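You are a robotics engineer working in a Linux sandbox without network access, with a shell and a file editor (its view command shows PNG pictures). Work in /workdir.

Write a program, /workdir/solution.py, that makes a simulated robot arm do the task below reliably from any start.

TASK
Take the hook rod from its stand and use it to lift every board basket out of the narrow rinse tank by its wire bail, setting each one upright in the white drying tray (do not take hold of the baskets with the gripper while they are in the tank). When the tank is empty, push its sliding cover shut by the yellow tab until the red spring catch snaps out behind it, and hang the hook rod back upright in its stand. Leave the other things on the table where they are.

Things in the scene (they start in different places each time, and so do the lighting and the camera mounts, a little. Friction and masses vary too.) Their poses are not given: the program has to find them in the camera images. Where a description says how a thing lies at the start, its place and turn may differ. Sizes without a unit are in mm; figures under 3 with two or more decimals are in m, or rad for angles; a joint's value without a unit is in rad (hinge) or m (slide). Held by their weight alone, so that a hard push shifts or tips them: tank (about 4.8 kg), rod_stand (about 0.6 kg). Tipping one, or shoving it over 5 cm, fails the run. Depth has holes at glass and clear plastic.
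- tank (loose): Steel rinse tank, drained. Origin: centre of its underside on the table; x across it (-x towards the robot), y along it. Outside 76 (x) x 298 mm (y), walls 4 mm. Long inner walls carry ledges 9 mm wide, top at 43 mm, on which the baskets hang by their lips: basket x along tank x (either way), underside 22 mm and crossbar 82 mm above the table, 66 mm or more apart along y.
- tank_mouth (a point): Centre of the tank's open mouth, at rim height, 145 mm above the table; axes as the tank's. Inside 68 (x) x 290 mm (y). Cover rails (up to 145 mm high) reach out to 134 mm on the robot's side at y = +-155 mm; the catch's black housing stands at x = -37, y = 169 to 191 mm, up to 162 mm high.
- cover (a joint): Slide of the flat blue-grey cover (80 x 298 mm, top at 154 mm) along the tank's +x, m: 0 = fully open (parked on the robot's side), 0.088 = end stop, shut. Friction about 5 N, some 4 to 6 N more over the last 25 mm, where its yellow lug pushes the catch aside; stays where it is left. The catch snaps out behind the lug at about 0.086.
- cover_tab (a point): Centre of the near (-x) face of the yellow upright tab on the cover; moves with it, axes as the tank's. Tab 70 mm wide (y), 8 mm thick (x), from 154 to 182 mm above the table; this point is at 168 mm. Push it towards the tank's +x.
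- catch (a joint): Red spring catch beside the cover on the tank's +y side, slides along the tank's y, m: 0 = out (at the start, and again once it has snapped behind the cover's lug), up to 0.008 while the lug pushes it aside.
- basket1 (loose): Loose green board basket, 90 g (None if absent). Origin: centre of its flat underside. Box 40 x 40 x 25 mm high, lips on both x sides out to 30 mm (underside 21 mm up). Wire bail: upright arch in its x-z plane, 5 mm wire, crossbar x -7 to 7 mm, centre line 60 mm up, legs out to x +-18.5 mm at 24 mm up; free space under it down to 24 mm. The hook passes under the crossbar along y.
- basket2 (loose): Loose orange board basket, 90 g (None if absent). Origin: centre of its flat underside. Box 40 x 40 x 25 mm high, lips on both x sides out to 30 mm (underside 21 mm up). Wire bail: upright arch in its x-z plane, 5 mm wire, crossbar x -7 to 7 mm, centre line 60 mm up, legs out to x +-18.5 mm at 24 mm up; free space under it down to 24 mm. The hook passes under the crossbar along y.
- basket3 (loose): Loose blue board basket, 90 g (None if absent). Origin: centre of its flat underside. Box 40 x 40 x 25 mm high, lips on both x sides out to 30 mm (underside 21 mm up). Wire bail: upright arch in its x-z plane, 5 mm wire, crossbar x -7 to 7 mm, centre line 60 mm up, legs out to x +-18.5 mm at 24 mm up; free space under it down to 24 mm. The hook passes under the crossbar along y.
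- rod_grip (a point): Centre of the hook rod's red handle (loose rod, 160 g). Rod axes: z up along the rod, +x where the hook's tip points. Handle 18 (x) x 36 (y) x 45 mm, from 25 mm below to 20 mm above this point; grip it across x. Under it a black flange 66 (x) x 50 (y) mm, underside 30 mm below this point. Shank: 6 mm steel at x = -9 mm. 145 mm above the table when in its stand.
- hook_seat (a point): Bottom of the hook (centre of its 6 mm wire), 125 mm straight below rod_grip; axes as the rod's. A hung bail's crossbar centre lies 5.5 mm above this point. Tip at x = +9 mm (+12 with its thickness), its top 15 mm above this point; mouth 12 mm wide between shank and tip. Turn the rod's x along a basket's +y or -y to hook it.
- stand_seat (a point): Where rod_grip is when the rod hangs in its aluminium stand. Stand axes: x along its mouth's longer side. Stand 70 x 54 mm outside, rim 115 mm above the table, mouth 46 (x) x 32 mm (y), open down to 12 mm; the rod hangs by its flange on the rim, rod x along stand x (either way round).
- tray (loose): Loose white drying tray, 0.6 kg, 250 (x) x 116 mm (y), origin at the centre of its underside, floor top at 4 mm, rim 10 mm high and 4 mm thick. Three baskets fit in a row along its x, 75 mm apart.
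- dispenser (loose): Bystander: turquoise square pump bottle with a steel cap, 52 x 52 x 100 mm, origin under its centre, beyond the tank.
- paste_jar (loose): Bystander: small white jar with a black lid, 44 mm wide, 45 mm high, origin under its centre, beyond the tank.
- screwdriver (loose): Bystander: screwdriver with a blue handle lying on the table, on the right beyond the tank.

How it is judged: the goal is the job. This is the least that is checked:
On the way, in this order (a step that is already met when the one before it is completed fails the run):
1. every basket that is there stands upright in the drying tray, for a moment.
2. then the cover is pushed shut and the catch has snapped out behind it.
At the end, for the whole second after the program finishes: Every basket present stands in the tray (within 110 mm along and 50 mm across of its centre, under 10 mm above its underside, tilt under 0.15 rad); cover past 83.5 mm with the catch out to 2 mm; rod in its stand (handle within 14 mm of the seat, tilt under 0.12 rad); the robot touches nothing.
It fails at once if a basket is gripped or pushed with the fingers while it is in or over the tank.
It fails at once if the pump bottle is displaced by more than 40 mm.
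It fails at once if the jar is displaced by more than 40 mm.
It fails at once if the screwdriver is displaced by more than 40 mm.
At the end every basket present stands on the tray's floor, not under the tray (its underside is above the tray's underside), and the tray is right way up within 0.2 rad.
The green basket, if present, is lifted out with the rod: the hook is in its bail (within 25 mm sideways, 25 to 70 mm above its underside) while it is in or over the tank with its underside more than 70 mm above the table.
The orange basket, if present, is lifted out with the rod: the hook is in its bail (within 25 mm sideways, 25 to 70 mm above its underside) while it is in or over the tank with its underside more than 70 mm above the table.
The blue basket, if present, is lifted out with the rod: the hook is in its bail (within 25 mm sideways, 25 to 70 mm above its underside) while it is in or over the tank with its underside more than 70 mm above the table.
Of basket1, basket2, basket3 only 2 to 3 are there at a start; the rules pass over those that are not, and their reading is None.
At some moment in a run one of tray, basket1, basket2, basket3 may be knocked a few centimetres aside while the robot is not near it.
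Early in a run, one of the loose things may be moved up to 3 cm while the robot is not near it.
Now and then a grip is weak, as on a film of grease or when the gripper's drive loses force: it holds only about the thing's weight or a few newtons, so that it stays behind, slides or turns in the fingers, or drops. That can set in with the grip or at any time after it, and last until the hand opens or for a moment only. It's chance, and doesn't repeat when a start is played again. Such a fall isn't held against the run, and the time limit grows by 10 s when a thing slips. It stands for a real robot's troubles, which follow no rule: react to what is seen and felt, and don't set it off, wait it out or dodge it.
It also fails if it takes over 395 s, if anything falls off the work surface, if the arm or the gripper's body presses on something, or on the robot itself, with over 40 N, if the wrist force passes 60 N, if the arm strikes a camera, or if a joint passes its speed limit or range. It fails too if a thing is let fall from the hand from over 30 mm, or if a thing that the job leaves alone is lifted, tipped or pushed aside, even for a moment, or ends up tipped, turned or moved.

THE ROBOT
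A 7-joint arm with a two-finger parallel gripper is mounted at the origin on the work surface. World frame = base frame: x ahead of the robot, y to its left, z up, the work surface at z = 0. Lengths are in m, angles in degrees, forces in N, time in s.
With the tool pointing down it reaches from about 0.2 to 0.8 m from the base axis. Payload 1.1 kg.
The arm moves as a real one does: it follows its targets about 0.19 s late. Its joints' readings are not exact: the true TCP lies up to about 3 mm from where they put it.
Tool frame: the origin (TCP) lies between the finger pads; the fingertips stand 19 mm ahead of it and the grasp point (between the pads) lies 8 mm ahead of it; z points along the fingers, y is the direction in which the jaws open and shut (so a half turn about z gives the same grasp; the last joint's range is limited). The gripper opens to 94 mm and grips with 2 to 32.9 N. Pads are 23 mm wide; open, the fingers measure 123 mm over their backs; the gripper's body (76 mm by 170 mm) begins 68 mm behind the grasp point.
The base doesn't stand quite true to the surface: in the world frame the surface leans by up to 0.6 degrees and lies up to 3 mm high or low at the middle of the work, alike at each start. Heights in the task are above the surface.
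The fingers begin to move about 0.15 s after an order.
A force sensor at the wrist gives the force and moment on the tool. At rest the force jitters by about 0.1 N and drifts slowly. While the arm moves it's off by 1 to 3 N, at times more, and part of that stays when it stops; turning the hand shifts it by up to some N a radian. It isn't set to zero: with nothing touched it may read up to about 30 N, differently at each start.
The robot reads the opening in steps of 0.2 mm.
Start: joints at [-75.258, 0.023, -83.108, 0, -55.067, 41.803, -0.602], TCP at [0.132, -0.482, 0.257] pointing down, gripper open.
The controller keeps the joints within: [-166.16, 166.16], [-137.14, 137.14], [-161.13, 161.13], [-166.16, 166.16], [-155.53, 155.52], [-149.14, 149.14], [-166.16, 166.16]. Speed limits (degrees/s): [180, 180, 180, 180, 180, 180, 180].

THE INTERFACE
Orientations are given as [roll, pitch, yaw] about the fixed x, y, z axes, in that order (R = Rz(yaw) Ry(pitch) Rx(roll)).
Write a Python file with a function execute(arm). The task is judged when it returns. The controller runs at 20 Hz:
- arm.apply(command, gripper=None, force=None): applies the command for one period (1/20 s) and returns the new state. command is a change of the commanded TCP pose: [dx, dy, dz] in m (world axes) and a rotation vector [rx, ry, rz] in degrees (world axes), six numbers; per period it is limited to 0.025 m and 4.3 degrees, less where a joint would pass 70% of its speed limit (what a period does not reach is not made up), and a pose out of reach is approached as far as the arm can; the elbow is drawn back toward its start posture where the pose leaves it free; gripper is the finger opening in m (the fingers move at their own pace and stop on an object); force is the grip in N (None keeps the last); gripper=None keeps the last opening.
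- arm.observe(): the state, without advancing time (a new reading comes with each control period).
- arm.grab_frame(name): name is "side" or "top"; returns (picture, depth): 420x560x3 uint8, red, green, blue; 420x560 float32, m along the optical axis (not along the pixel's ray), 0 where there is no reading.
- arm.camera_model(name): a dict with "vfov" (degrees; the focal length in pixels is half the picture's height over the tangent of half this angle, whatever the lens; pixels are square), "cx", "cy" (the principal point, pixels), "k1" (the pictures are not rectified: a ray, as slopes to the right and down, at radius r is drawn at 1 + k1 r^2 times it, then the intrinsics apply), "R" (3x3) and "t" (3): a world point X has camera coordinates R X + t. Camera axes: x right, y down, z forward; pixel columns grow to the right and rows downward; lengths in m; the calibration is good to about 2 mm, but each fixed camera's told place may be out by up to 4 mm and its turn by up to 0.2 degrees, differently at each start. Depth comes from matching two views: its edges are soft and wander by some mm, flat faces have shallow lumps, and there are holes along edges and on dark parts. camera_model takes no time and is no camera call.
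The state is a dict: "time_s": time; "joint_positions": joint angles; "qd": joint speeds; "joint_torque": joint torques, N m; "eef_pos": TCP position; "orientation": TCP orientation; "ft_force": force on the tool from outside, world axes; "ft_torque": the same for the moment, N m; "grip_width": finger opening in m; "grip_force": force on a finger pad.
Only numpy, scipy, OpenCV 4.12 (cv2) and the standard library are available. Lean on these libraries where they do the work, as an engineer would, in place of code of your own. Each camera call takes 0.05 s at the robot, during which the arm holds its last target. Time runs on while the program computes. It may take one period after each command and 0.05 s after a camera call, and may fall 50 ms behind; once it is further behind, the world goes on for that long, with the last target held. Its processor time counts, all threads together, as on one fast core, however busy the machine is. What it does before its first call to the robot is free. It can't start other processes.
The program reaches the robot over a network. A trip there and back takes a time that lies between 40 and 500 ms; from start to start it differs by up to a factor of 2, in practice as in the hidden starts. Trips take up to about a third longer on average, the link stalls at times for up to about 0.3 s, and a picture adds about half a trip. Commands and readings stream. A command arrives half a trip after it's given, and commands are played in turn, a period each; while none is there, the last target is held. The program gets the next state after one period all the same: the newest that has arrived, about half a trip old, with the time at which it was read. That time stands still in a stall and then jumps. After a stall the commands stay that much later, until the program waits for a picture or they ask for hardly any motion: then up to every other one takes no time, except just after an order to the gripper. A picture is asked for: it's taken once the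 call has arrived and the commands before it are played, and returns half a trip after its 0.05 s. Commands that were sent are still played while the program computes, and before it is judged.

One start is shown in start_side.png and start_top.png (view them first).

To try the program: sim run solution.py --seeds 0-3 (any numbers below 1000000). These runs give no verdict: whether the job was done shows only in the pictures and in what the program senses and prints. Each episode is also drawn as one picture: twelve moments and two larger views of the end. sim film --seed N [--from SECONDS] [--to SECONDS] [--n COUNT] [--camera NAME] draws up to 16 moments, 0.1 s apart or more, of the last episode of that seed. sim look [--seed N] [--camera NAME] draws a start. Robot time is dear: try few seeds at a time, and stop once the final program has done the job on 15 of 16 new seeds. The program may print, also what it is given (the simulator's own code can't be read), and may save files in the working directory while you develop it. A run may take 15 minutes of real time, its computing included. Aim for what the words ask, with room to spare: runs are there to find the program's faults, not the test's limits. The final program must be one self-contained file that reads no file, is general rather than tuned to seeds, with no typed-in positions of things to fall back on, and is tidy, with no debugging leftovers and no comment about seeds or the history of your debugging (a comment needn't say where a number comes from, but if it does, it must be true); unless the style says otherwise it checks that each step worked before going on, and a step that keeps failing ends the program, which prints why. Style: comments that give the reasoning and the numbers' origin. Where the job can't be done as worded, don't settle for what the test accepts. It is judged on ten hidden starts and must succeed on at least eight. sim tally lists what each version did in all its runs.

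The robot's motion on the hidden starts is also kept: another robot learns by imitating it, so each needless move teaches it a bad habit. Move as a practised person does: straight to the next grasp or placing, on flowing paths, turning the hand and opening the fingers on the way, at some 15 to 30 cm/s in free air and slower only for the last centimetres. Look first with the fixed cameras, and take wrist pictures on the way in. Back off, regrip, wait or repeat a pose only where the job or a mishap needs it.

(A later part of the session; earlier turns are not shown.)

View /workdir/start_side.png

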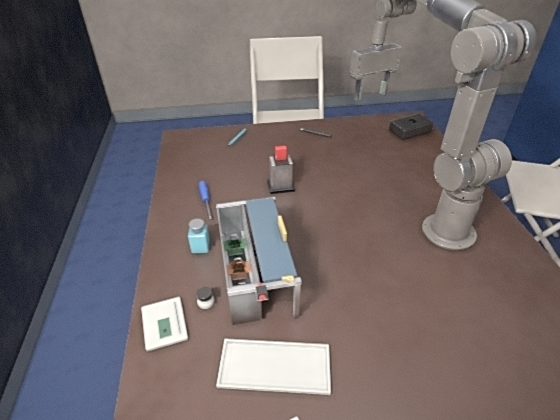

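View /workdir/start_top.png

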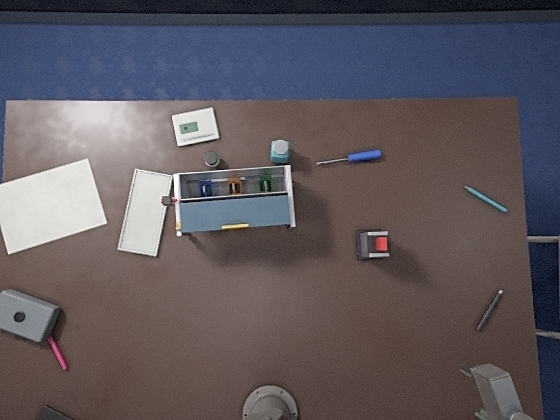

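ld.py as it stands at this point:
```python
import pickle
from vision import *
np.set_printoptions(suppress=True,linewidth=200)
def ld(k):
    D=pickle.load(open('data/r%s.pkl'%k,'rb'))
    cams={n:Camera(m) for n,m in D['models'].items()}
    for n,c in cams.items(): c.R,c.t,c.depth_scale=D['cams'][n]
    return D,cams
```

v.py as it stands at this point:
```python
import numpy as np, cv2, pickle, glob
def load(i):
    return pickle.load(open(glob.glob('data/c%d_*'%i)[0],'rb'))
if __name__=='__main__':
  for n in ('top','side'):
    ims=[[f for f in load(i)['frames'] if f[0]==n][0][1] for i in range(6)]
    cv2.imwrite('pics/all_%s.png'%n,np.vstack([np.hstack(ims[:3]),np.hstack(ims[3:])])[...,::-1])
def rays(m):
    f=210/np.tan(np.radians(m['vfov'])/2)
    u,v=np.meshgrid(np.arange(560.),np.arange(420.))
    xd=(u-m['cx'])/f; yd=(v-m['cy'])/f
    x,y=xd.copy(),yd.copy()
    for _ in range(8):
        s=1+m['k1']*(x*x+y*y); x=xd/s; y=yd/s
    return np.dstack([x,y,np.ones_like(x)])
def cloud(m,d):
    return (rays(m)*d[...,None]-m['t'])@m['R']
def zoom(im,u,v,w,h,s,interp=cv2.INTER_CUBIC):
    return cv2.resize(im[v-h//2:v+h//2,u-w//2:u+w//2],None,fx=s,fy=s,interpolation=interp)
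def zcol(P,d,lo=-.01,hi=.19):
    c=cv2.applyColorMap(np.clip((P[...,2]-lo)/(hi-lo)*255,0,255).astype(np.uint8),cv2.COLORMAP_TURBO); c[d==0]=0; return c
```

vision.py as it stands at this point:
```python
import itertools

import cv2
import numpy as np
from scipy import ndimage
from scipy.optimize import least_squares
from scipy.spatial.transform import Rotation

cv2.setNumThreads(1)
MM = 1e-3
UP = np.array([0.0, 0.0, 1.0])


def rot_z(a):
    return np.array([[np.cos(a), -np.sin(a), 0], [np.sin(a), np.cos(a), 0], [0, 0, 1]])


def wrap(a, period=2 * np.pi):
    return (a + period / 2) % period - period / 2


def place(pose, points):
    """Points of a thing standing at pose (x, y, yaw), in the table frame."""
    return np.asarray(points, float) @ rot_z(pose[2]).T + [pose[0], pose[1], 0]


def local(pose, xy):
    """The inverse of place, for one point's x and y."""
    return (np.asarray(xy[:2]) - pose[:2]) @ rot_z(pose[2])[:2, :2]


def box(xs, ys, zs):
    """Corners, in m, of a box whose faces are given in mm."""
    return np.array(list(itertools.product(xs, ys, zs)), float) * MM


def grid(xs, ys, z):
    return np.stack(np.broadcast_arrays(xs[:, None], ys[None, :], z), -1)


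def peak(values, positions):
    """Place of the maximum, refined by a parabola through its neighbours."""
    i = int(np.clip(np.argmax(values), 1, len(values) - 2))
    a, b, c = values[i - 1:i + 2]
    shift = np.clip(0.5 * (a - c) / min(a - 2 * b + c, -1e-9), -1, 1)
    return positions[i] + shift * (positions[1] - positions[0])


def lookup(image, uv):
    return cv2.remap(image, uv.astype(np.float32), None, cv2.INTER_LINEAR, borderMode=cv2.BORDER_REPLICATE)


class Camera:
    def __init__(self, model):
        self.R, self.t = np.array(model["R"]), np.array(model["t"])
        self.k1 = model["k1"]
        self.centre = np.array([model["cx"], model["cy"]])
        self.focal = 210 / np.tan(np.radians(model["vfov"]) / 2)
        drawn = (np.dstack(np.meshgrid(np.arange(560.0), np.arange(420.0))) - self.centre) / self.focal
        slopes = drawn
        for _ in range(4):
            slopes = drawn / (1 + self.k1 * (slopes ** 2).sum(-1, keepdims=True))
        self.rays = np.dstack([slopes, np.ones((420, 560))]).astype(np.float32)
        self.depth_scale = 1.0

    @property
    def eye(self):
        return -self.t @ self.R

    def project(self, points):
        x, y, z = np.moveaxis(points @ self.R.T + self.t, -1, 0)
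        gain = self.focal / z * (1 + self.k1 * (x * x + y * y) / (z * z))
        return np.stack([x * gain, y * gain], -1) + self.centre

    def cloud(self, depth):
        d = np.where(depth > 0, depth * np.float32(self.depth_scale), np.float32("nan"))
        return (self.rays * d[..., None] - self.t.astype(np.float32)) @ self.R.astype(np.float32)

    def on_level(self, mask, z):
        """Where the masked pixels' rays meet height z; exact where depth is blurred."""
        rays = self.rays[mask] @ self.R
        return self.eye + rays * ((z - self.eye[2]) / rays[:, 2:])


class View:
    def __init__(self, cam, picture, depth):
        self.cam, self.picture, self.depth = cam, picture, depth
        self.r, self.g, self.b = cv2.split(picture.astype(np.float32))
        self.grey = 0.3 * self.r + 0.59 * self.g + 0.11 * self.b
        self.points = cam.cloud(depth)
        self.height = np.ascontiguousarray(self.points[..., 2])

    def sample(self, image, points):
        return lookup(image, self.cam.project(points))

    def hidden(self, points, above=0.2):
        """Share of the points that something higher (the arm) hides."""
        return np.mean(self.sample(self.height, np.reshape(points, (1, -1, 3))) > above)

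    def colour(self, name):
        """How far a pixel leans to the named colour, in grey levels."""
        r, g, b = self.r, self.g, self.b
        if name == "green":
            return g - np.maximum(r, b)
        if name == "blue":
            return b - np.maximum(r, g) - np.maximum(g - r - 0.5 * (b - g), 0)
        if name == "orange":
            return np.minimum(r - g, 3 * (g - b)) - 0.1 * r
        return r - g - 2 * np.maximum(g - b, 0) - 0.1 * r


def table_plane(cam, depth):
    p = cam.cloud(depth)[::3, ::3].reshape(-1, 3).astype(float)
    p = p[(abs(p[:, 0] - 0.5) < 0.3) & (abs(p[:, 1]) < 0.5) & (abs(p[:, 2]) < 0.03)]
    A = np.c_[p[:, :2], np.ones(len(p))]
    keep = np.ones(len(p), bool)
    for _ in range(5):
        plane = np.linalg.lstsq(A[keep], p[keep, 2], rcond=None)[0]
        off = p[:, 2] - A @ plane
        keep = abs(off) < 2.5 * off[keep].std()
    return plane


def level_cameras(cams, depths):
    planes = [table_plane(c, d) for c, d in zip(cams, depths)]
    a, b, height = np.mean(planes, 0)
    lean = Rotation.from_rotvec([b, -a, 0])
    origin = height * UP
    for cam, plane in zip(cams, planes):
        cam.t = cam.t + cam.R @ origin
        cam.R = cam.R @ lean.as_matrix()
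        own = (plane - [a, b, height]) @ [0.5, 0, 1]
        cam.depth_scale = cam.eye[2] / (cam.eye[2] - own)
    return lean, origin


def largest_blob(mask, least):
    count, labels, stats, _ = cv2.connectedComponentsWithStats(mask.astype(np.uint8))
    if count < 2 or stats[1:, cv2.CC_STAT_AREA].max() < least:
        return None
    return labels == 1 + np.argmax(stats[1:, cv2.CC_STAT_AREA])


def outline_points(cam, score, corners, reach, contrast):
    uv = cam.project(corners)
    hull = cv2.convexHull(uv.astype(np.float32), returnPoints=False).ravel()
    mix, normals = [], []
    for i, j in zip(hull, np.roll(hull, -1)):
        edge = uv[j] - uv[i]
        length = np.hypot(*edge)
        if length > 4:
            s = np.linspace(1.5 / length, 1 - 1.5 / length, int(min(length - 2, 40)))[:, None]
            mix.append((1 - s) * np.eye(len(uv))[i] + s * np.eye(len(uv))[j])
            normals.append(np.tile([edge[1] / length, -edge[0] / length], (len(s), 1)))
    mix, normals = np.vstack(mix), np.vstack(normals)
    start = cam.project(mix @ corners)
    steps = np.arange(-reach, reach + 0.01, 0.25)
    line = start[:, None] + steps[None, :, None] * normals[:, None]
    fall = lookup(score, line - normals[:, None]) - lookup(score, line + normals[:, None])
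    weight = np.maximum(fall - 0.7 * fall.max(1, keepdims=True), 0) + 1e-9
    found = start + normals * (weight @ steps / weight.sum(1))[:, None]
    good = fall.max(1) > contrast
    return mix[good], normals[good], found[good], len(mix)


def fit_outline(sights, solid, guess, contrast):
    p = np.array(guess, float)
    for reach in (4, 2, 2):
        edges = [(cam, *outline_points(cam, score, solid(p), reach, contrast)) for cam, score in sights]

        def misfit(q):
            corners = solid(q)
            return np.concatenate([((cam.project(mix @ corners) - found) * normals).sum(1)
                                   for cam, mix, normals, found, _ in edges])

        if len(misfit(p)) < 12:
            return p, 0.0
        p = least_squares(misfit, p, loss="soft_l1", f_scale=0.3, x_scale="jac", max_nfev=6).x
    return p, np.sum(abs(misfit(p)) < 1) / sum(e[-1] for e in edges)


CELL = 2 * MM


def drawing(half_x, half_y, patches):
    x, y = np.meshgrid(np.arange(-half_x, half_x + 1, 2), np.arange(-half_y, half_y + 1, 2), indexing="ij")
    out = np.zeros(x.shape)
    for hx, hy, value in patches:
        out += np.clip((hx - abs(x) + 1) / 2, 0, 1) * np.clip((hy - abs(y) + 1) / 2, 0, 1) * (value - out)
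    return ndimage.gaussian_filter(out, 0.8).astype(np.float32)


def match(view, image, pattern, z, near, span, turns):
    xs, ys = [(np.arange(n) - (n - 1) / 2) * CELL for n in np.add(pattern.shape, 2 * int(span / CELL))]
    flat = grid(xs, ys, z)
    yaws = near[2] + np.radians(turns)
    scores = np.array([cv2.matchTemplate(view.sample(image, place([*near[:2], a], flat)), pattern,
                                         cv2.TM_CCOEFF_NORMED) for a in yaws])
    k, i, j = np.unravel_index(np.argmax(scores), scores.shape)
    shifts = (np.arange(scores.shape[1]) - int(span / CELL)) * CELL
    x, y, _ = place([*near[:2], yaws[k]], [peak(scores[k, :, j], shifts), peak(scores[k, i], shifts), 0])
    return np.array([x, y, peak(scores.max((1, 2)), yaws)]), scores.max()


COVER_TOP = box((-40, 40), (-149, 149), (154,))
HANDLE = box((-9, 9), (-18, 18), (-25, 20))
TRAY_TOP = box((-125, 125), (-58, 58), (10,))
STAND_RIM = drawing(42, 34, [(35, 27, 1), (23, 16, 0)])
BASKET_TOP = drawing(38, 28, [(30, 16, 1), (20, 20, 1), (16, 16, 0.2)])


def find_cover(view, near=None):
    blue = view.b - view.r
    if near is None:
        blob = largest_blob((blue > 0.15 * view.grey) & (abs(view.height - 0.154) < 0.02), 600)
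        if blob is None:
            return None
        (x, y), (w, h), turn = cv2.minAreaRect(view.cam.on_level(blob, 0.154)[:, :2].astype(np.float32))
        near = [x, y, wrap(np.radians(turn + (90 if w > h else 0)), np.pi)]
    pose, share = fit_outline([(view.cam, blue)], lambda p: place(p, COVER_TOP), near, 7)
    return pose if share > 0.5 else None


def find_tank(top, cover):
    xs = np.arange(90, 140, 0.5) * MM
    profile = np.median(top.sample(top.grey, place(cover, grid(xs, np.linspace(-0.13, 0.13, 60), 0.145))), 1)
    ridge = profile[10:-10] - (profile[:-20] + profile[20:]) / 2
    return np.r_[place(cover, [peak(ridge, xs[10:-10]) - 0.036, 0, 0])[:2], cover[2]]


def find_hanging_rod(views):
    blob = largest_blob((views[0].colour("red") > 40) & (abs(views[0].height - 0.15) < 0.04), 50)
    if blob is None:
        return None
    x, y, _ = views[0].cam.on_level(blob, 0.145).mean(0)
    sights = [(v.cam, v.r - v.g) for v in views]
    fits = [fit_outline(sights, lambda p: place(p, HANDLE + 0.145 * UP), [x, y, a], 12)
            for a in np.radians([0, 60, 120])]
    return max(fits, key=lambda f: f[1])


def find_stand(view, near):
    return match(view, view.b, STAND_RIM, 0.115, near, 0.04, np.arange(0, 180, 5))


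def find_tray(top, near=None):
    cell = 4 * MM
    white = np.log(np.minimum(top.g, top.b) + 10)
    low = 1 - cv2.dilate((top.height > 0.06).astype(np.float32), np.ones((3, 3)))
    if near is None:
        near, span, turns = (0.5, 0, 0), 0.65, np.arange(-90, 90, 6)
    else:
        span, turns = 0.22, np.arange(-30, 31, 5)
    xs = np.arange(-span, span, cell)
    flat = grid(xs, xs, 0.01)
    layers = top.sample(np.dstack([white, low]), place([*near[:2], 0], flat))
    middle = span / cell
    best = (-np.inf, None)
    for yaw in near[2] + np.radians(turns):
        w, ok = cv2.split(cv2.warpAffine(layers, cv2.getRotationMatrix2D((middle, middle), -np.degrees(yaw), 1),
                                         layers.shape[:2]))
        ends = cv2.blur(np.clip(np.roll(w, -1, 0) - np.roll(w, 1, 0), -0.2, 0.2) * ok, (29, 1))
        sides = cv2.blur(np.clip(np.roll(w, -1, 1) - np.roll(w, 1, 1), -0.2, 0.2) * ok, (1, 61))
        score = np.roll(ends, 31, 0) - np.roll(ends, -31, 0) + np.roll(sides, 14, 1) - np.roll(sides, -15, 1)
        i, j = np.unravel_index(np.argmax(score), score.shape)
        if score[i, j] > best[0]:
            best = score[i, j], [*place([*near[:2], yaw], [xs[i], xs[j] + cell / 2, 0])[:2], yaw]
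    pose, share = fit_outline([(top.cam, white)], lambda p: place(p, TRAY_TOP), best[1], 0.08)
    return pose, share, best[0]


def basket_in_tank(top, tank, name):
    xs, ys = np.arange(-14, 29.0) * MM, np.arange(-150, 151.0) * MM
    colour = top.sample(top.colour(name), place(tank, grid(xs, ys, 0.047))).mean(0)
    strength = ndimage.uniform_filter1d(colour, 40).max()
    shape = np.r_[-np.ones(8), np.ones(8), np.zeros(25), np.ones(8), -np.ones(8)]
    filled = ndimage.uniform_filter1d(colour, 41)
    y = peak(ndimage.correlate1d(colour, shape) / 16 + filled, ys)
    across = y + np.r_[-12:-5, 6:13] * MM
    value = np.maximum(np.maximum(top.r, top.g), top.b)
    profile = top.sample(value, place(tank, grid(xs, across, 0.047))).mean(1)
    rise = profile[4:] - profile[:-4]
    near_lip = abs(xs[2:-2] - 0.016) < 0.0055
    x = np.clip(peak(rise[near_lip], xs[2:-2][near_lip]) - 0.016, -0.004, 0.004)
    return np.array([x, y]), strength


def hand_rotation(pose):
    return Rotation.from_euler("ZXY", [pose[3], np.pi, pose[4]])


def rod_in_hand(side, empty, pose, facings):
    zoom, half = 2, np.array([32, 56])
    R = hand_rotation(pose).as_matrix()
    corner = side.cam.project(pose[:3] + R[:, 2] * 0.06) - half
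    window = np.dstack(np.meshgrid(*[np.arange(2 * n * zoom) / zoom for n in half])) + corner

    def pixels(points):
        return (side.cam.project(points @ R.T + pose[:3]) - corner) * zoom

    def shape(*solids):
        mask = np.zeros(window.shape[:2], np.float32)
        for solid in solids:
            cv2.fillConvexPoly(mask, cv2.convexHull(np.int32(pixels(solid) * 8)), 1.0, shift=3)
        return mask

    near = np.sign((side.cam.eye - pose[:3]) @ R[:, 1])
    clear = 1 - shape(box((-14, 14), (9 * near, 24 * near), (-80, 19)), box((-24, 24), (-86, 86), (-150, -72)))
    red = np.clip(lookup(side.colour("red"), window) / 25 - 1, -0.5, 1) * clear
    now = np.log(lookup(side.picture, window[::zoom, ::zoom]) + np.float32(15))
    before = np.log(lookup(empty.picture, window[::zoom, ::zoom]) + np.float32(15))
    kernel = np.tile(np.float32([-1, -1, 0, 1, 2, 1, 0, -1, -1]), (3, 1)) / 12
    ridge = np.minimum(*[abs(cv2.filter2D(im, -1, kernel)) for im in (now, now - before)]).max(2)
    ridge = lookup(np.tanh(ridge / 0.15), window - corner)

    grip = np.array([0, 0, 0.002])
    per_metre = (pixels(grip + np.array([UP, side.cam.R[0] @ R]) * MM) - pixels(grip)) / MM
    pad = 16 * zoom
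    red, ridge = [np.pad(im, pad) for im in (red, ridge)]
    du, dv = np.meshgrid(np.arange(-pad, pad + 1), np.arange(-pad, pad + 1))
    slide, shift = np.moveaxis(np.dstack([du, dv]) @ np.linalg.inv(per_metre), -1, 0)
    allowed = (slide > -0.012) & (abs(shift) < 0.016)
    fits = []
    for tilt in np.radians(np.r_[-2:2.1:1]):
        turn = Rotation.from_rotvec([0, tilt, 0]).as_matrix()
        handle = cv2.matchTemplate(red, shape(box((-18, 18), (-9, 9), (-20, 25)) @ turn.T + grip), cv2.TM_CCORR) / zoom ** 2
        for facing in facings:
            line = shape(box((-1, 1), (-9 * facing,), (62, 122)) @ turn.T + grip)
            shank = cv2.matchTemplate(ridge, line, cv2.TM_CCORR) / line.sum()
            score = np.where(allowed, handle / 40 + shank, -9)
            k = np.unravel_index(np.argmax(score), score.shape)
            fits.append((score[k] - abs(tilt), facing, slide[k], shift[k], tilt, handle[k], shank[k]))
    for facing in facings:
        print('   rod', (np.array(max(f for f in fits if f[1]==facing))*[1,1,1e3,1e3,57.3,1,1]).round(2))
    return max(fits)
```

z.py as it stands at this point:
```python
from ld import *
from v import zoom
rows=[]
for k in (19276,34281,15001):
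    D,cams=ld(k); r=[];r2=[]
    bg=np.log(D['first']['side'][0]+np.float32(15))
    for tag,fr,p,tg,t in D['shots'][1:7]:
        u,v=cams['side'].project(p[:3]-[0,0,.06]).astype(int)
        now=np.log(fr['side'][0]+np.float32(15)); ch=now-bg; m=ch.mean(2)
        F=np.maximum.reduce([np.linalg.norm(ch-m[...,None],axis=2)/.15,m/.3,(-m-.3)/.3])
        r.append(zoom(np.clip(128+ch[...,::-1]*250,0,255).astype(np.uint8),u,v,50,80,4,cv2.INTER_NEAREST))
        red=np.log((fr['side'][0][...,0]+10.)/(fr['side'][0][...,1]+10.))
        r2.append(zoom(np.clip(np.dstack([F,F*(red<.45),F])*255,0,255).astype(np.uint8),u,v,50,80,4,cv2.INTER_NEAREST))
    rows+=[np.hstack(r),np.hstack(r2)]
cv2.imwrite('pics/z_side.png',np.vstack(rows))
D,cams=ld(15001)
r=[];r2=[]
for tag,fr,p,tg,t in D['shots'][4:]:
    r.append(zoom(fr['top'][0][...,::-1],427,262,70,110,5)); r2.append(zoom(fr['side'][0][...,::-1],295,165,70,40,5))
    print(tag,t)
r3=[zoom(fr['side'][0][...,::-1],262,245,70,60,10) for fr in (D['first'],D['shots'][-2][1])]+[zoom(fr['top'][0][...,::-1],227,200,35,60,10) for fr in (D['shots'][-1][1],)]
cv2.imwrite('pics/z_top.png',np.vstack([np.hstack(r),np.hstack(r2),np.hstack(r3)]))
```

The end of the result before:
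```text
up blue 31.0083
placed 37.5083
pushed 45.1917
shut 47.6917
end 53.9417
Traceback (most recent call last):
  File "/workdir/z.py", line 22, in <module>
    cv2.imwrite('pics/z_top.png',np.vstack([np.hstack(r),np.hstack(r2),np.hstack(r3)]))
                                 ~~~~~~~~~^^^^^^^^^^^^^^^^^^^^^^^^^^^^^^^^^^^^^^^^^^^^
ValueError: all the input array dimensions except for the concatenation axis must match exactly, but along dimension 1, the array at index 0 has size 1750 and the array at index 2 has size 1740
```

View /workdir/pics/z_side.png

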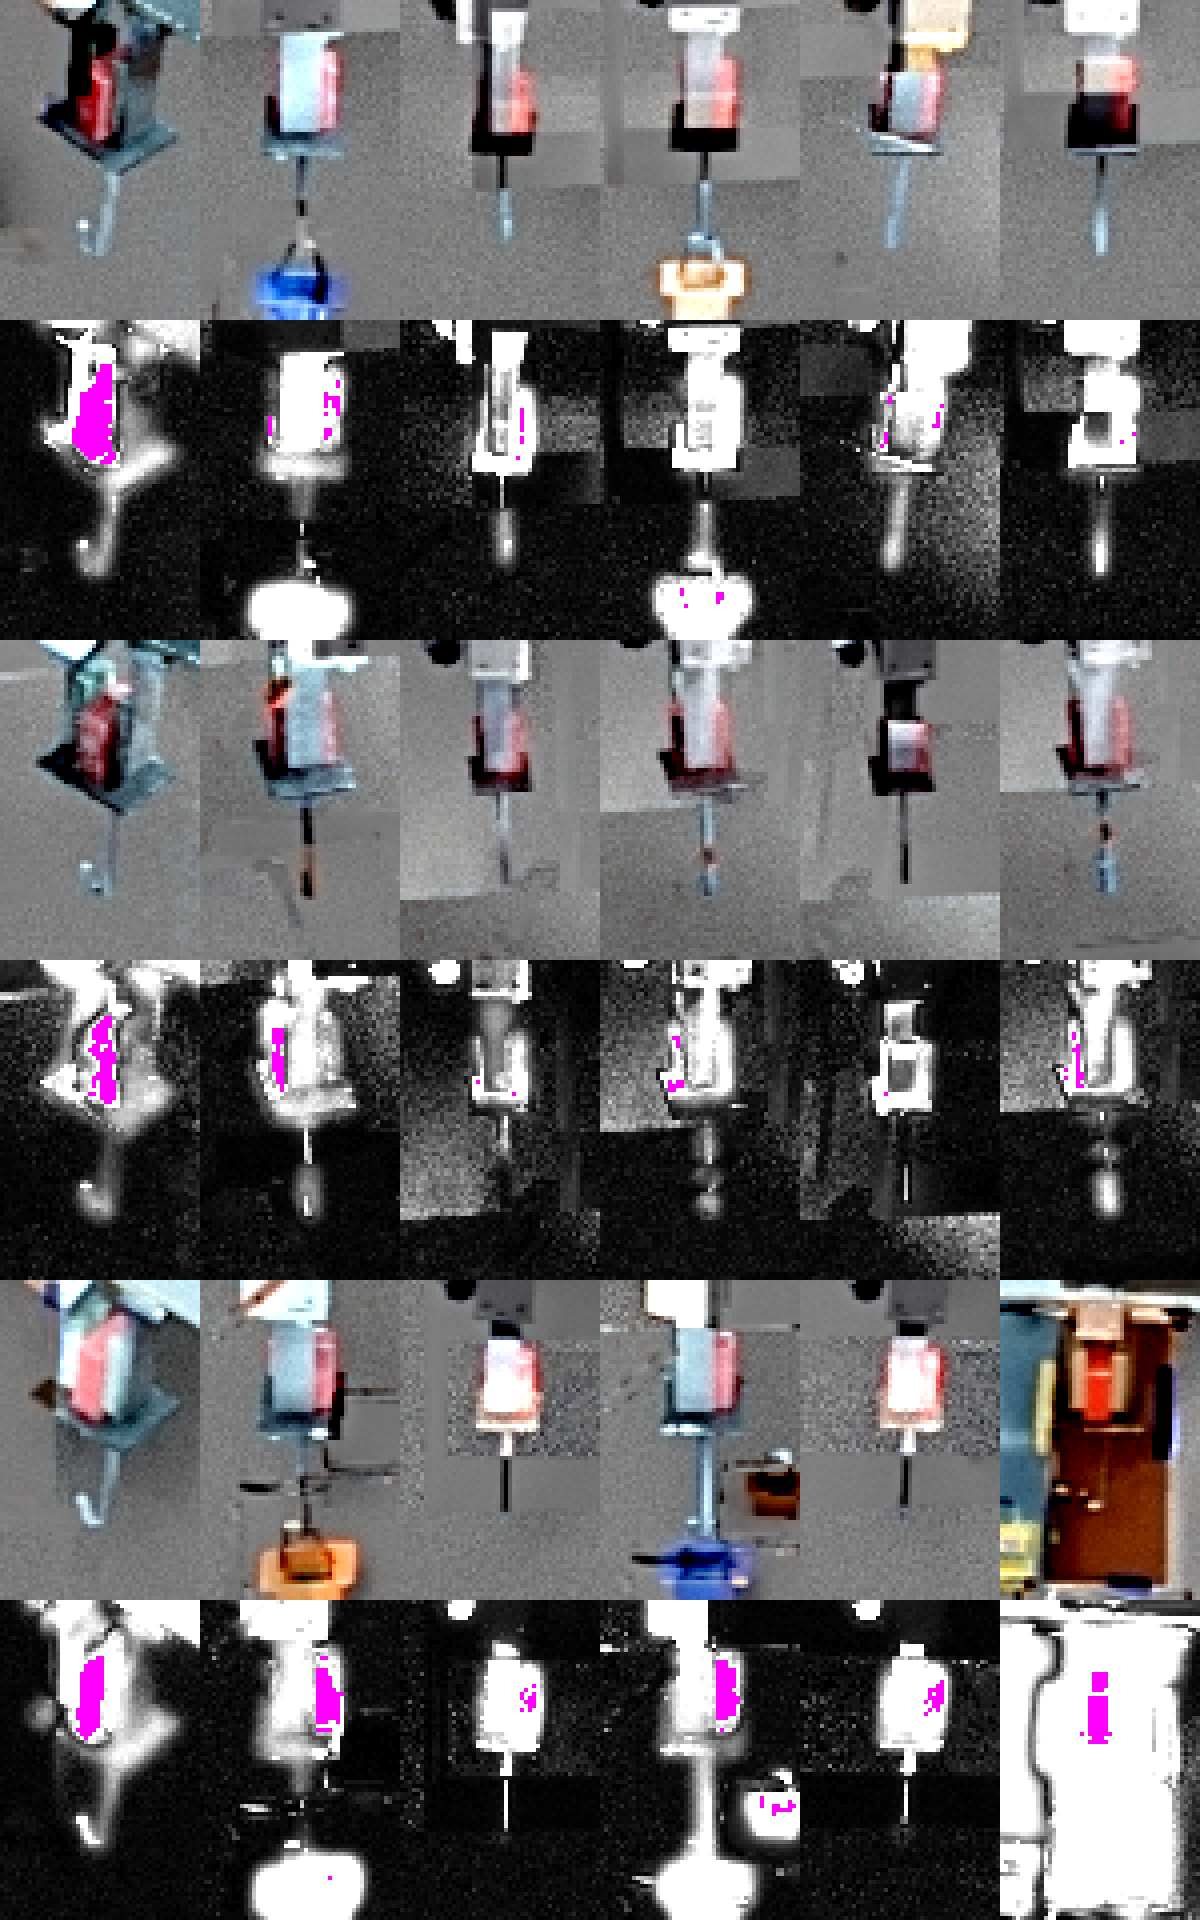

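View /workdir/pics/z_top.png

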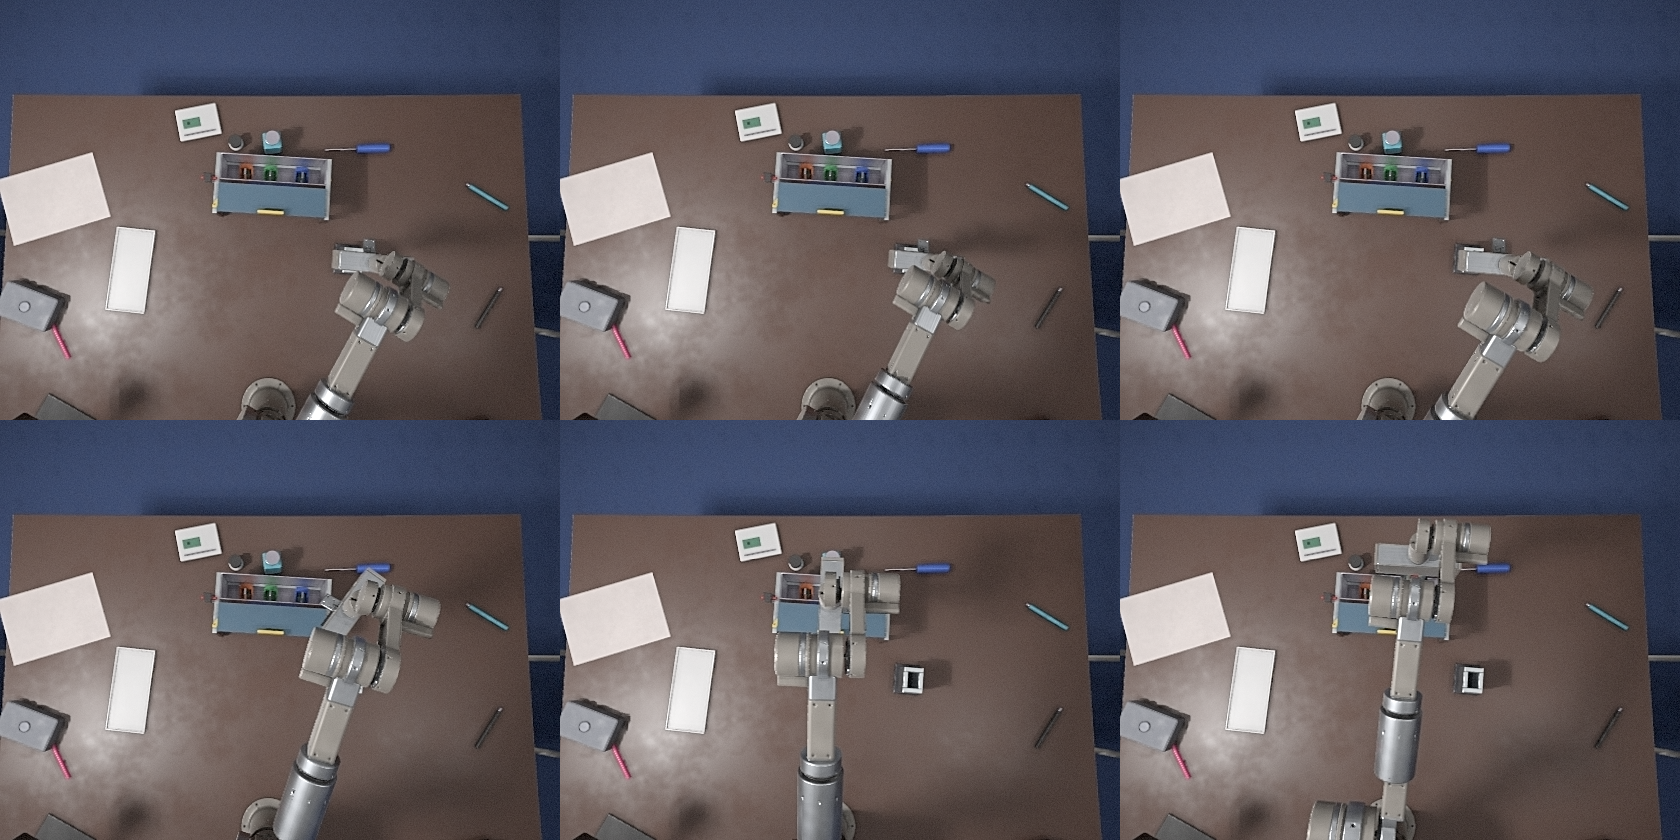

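```bash
cd /workdir; sed -i 's/np.hstack(r3)\]/np.pad(np.hstack(r3),((0,0),(0,10),(0,0)))]/' z.py; python3 z.py; python3 - <<'E'
s=open('vision.py').read()
s=s[:s.index('def rod_in_hand')]
s+='''FLANGE = box((-33, 33), (-25, 25), (-30, -25))
WIRE = np.array([[-9, 0, -30], [-9, 0, -120], [-4, 0, -125], [4, 0, -125], [9, 0, -120], [9, 0, -113]]) * MM


def rod_in_hand(side, empty, pose, facing, tilts=(0,)):
    zoom, half, pad = 2, np.array([36, 48]), 28
    R = hand_rotation(pose).as_matrix()
    grip = pose[:3] + R[:, 2] * 0.002
    corner = np.round(side.cam.project(grip + R[:, 2] * 0.075)) - half
    window = np.dstack(np.meshgrid(*[np.arange(2 * n) for n in half])) + corner
    change = np.log((lookup(side.picture, window) + np.float32(25)) / (lookup(empty.picture, window) + np.float32(25)))
    change -= np.median(change, 1, keepdims=True)
    level = change.mean(2, keepdims=True)
    seen = np.tanh(np.linalg.norm(change - 0.6 * level, axis=2) / 0.15)
    seen = cv2.warpAffine(seen, np.float32([[zoom, 0, pad], [0, zoom, pad]]), tuple(2 * (zoom * half + pad)), borderMode=cv2.BORDER_REPLICATE)

    def pixels(points):
        return (side.cam.project(points) - corner) * zoom

    per_metre = (pixels(grip + np.array([R[:, 2], side.cam.R[0]]) * MM) - pixels(grip)) / MM
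    moves = np.dstack(np.meshgrid(*[np.arange(-pad, pad + 1)] * 2)) @ np.linalg.inv(per_metre)
    allowed = (moves[..., 0] > -0.012) & (abs(moves[..., 1]) < 0.012)
    fits = []
    for tilt in np.radians(tilts):
        axes = R @ Rotation.from_rotvec([0, tilt, 0]).as_matrix() @ [[0, facing, 0], [facing, 0, 0], [0, 0, -1]]
        flange, wire = [np.int32(pixels(grip + part @ axes.T) * 8) for part in (FLANGE, WIRE)]
        shape = np.zeros(2 * zoom * half[::-1], np.float32)
        cv2.fillConvexPoly(shape, cv2.convexHull(flange), 1.0, shift=3)
        cv2.polylines(shape, [wire], False, 1.0, 2 * zoom, shift=3)
        outline = shape - cv2.GaussianBlur(shape, None, 2 * zoom)
        outline[:int(flange[:, 1].mean() / 8)] = 0
        outline -= abs(outline) * outline.sum() / abs(outline).sum()
        score = np.where(allowed, cv2.matchTemplate(seen, outline, cv2.TM_CCORR) / np.maximum(outline, 0).sum(), -1)
        k = np.unravel_index(np.argmax(score), score.shape)
        fits.append((score[k], *moves[k], tilt))
    return max(fits)
'''
open('vision.py','w').write(s)
E
cat > z2.py <<'E'
from ld import *
import time
for k in (19276,34281,15001):
    D,cams=ld(k); E=View(cams['side'],*D['first']['side'])
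    for tag,fr,p,tg,t in D['shots'][1:]:
        V=View(cams['side'],*fr['side']); t=time.time()
        print(tag.ljust(10),*[(np.array(rod_in_hand(V,E,p,f,tl))*[1,1e3,1e3,57.3]).round(2) for f,tl in ((-1,(0,)),(1,(0,)),(-1,range(-20,21,2)))],round(time.time()-t,3))
E
OMP_NUM_THREADS=1 python3 z2.py
```

View /workdir/pics/z_top.png

```text
up blue 31.0083
placed 37.5083
pushed 45.1917
shut 47.6917
end 53.9417
turn       [ 0.33  0.   -1.13  0.  ] [ 0.19  0.   -2.25  0.  ] [ 0.33  0.   -1.13  0.  ] 0.053
up blue    [ 0.27  1.4  -1.2   0.  ] [ 0.28  1.4  -1.2   0.  ] [ 0.28  2.81 -3.64  2.  ] 0.049
placed     [ 0.46  1.65 -0.01  0.  ] [ 0.44  1.65 -1.56  0.  ] [ 0.46  1.65 -0.01  0.  ] 0.049
up orange  [ 0.43  1.51 -1.38  0.  ] [ 0.43  1.51 -1.38  0.  ] [ 0.43  1.51 -1.38  0.  ] 0.048
placed     [0.31 0.   0.   0.  ] [0.29 1.56 1.56 0.  ] [0.31 0.   0.   0.  ] 0.049
up blue    [0.38 1.48 0.04 0.  ] [ 0.38  1.48 -1.33  0.  ] [ 0.39  1.48 -4.06  2.  ] 0.049
placed     [ 0.25  0.   -1.26  0.  ] [0.22 5.95 3.87 0.  ] [ 0.25 -1.49 -4.12  2.  ] 0.05
up green   [0.28 1.41 0.03 0.  ] [0.28 1.41 0.03 0.  ] [0.28 1.41 0.03 0.  ] 0.048
turn       [ 0.29  0.   -1.12  0.  ] [ 0.24  0.   -2.25  0.  ] [ 0.29  0.   -3.37  2.  ] 0.053
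up blue    [ 0.41  2.76 -0.1   0.  ] [0.37 2.76 2.31 0.  ] [ 0.41  2.76 -0.1   0.  ] 0.048
placed     [ 0.38  1.71 -0.1   0.  ] [ 0.39  1.71 -0.1   0.  ] [ 0.38  1.71 -0.1   0.  ] 0.048
up orange  [ 0.26 -4.43 -1.11  0.  ] [ 0.25 -2.95  1.55  0.  ] [ 0.26 -2.96 -6.69  4.  ] 0.047
placed     [ 0.56  1.71 -0.03  0.  ] [0.52 1.71 1.62 0.  ] [ 0.56  1.71 -0.03  0.  ] 0.048
up orange  [ 0.34  2.93 -0.17  0.  ] [0.34 2.93 1.18 0.  ] [ 0.34  2.93 -0.17  0.  ] 0.046
placed     [0.59 1.72 0.03 0.  ] [0.58 1.72 1.69 0.  ] [ 0.6   1.72 -3.29  2.  ] 0.049
up orange  [ 0.34  1.45 -0.08  0.  ] [0.31 1.45 1.24 0.  ] [ 0.34  1.45 -2.72  2.  ] 0.049
turn       [ 0.18 -2.86 -1.28  0.  ] [ 0.13 -2.86 -1.28  0.  ] [ 0.18 -2.86 -1.28  0.  ] 0.052
up orange  [0.3  0.   1.18 0.  ] [0.29 0.   0.   0.  ] [ 0.32 -0.   -1.18  2.  ] 0.05
placed     [ 0.45 -0.    1.64  0.  ] [ 0.45 -0.    1.64  0.  ] [ 0.45 -0.    1.64  0.  ] 0.049
up blue    [0.3  0.   2.51 0.  ] [0.3  0.   1.26 0.  ] [ 0.31 -1.42 -0.    2.  ] 0.051
placed     [ 0.48 -0.    1.63  0.  ] [ 0.48 -0.    3.27  0.  ] [ 0.48 -0.    1.63  0.  ] 0.049
pushed     [  0.04  19.67 -11.99   0.  ] [  0.05  19.67 -11.99   0.  ] [  0.06  21.46 -11.94  20.  ] 0.05
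shut       [ 0.09 26.79  5.07  0.  ] [ 0.05 -9.46  6.07  0.  ] [  0.09  -7.88   4.85 -10.  ] 0.056
end        [ 0.09 42.27 -6.36  0.  ] [ 0.08 35.77 10.93  0.  ] [  0.14  45.52 -11.39  20.  ] 0.059
```

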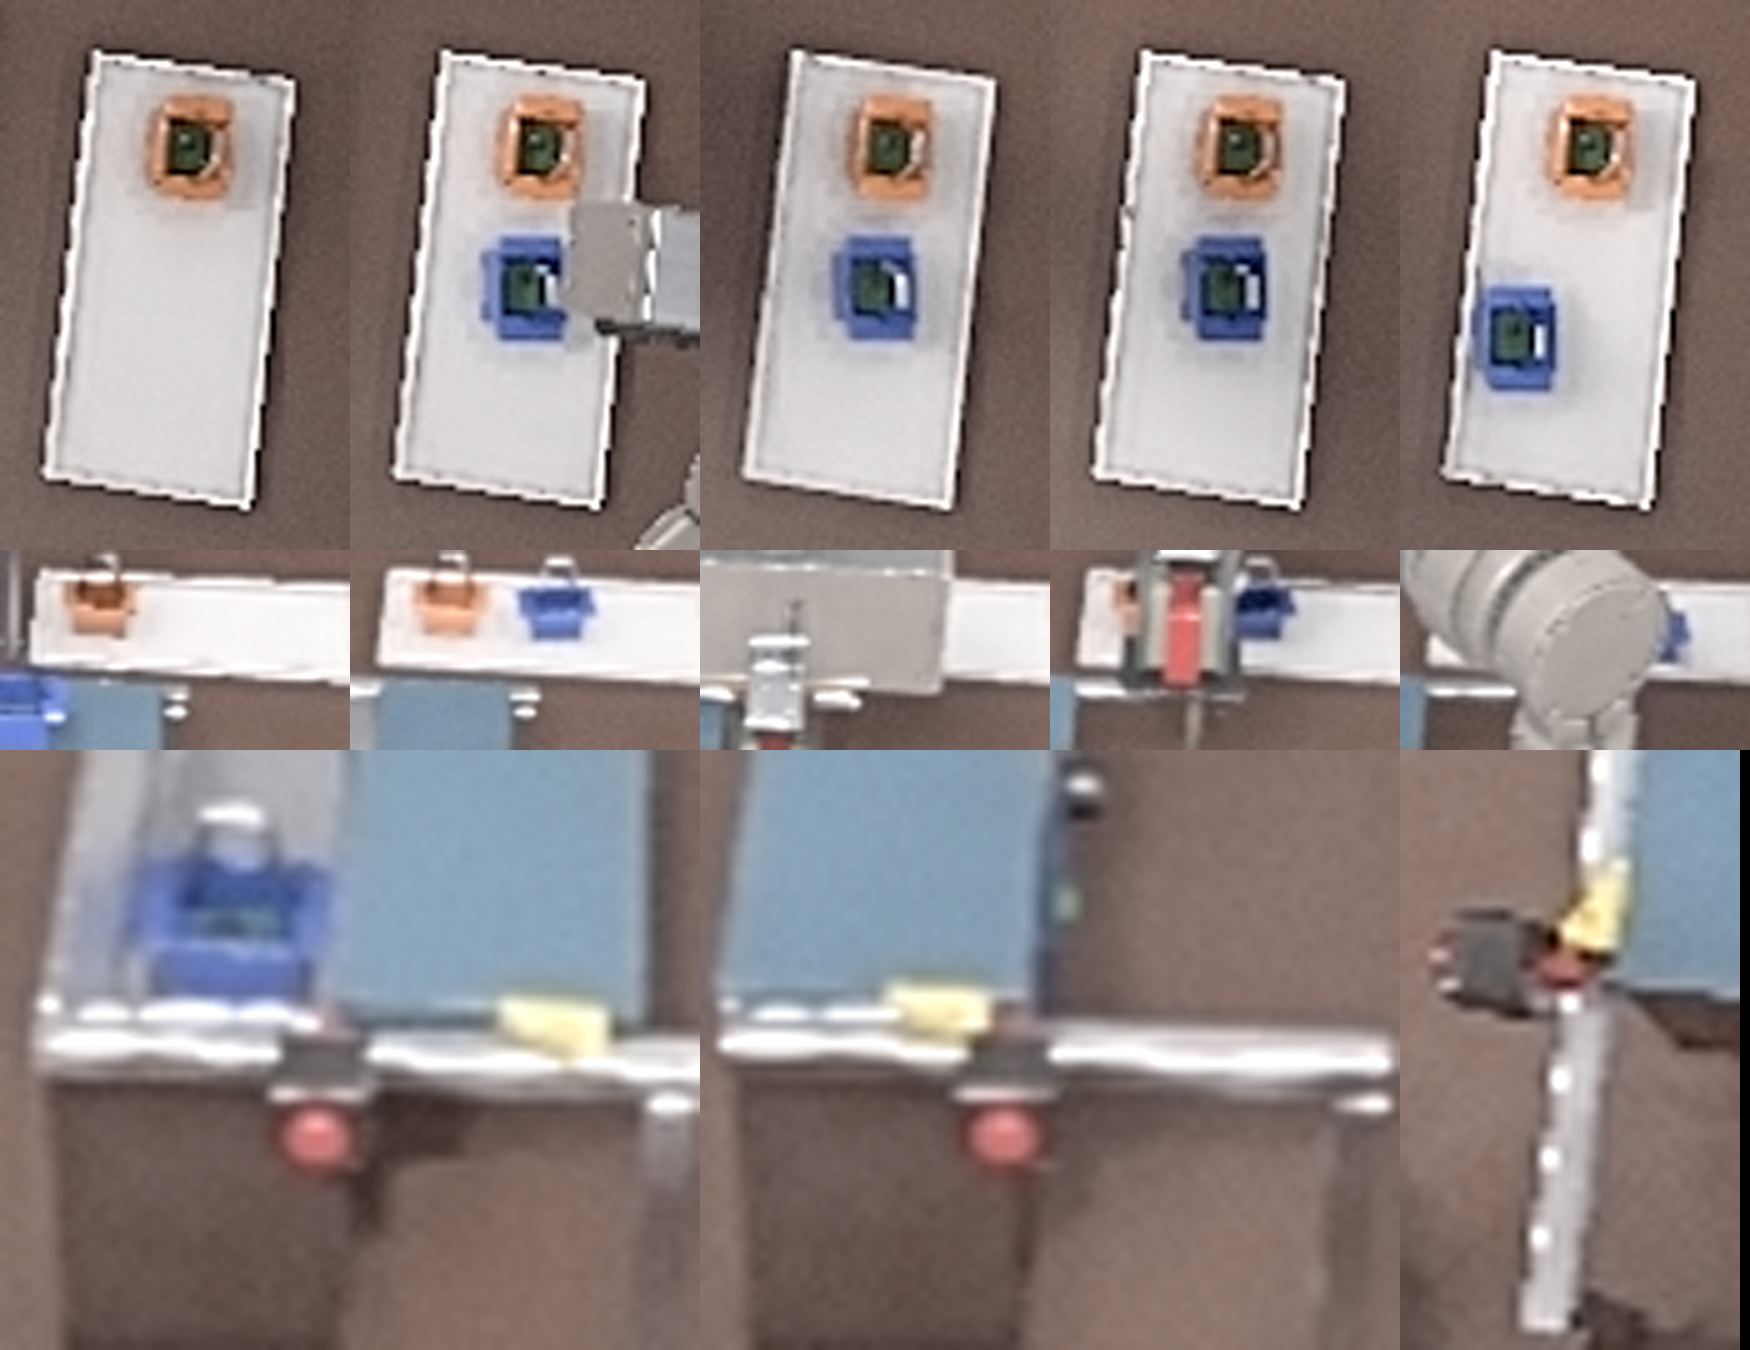

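```bash
cd /workdir; cat > z.py <<'E'
from ld import *
from v import zoom
f3=lambda p:None if p is None else np.round([p[0]*1e3,p[1]*1e3,np.degrees(p[2])],1)
D,cams=ld(15001)
tank=np.array([.6276,-.0186,np.radians(-7.1)])
r=[]
for tag,fr in [('first',D['first'])]+[s[:2] for s in D['shots'][-4:]]:
    V=[View(cams[n],*fr[n]) for n in cams]
    print(tag,[ (c:=find_cover(v)) is not None and ((local(tank,c)*1e3).round(1),f3(c)) for v in V])
    r.append(np.hstack([v.sample(v.picture,place(tank,grid(np.arange(.06,-.15,-.0006),np.arange(.21,-.18,-.0005),.145)))[...,::-1] for v in V]))
    for x in (38,-134): r[-1][int((60-x)/.6),::3]=(0,255,0)
cv2.imwrite('pics/z_top.png',np.vstack(r))
E
python3 z.py
```

View /workdir/pics/z_top.png

```text
first [(array([-77.6,  -0. ]), array([550.5,  -9. ,  -7.1])), (array([-77.6,  -0. ]), array([550.5,  -9. ,  -7. ]))]
placed [(array([-77.7,  -0.1]), array([550.5,  -9.1,  -7. ])), (array([-77.5,  -0. ]), array([550.7,  -9. ,  -6.9]))]
pushed [False, (array([5.6, 2.8]), array([633.5, -16.5,  -6.2]))]
shut [False, (array([ 5.5, -1.9]), array([632.8, -21.2,  -6.3]))]
end [(array([ 5. , -0.5]), array([632.5, -19.7,  -6.5])), (array([5.8, 1. ]), array([633.5, -18.3,  -6.5]))]
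```

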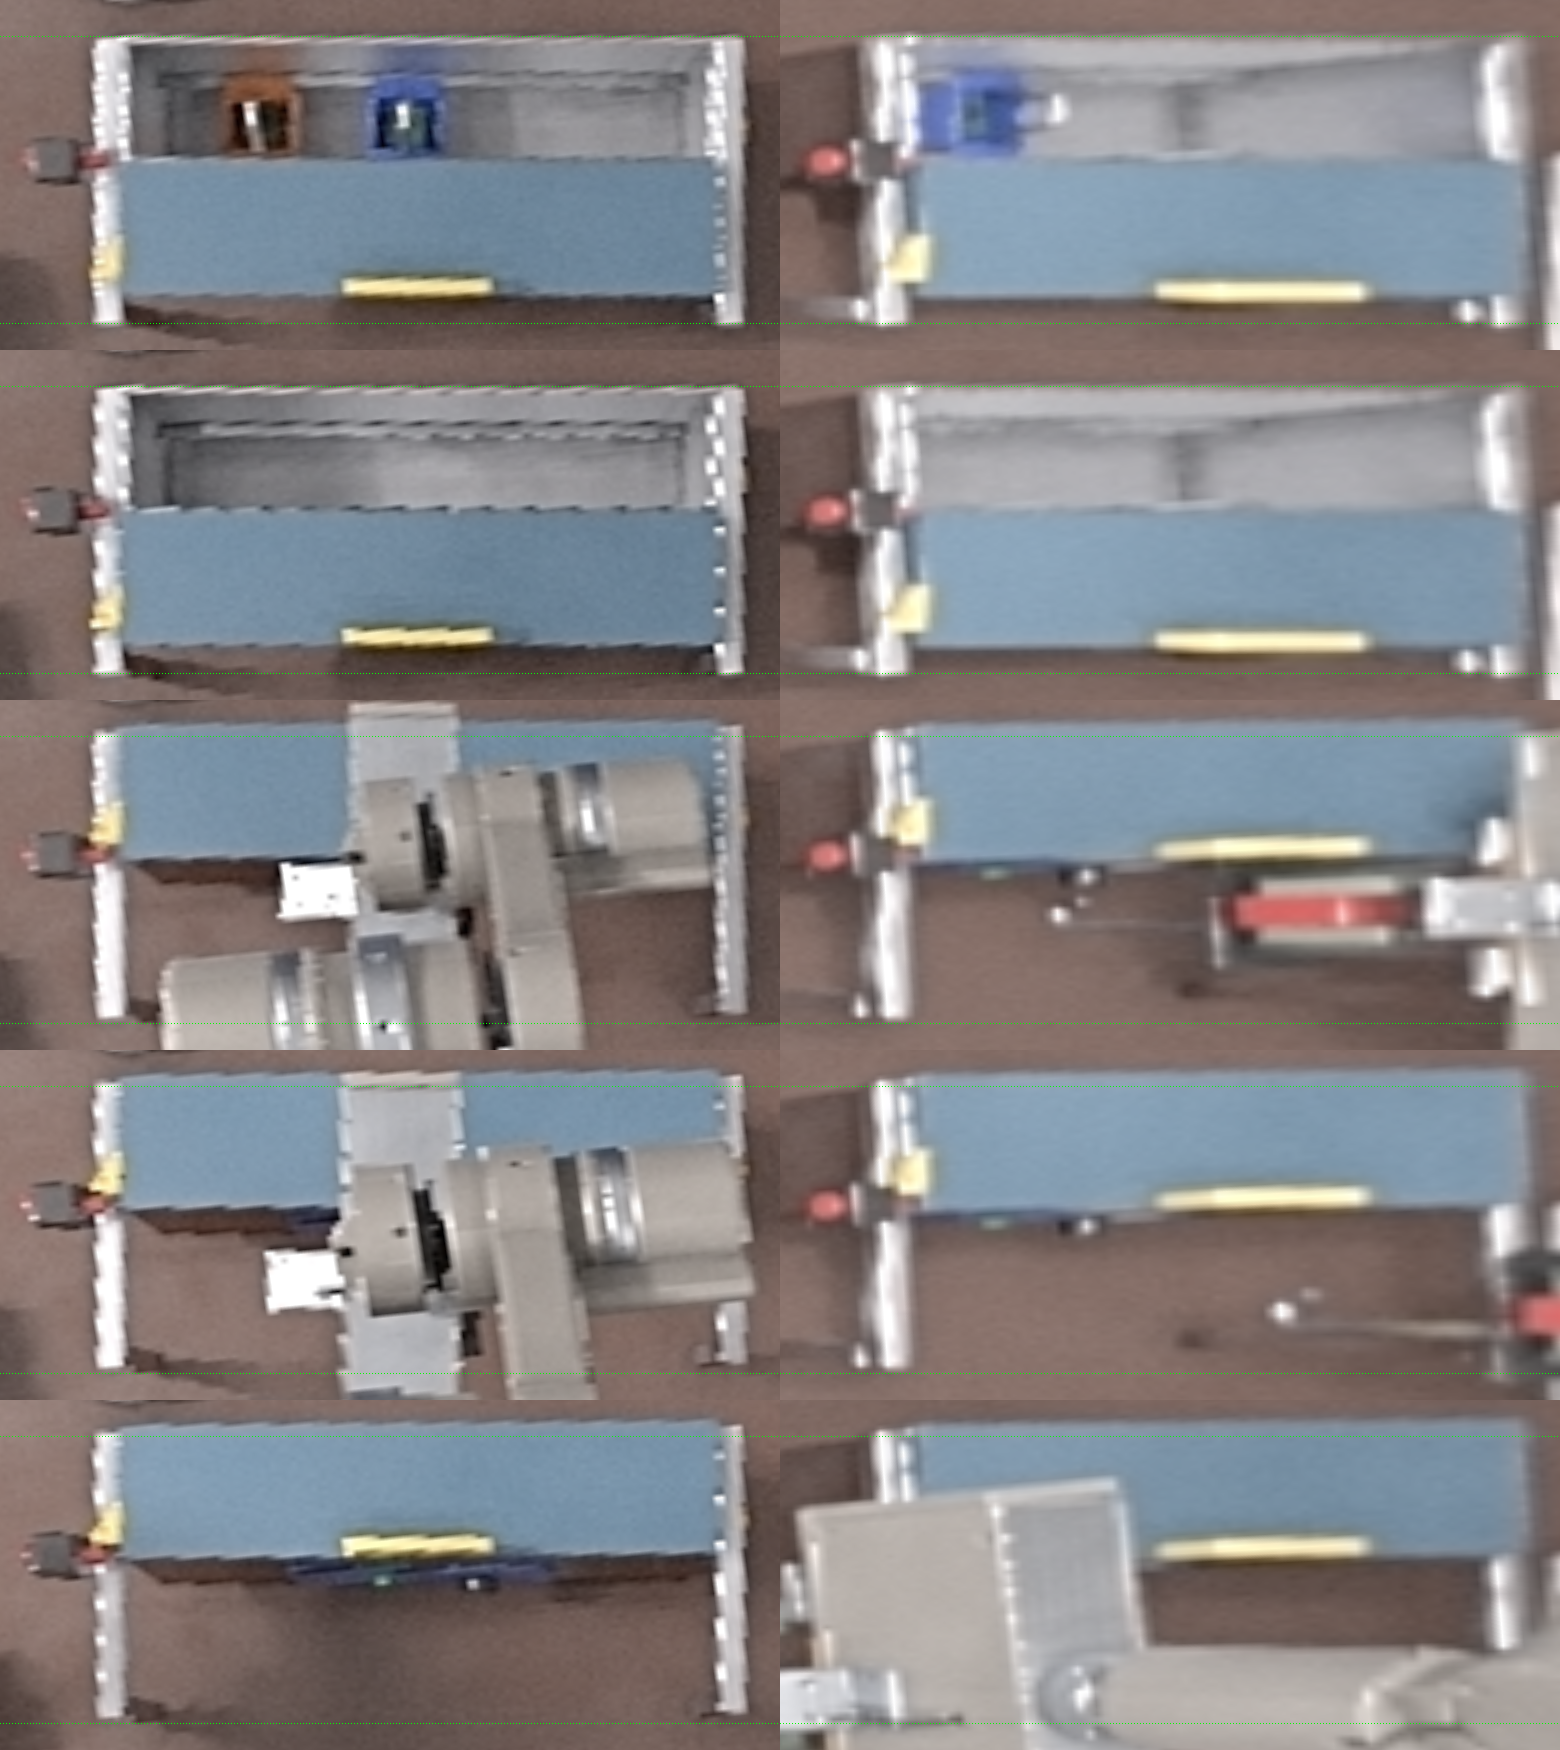

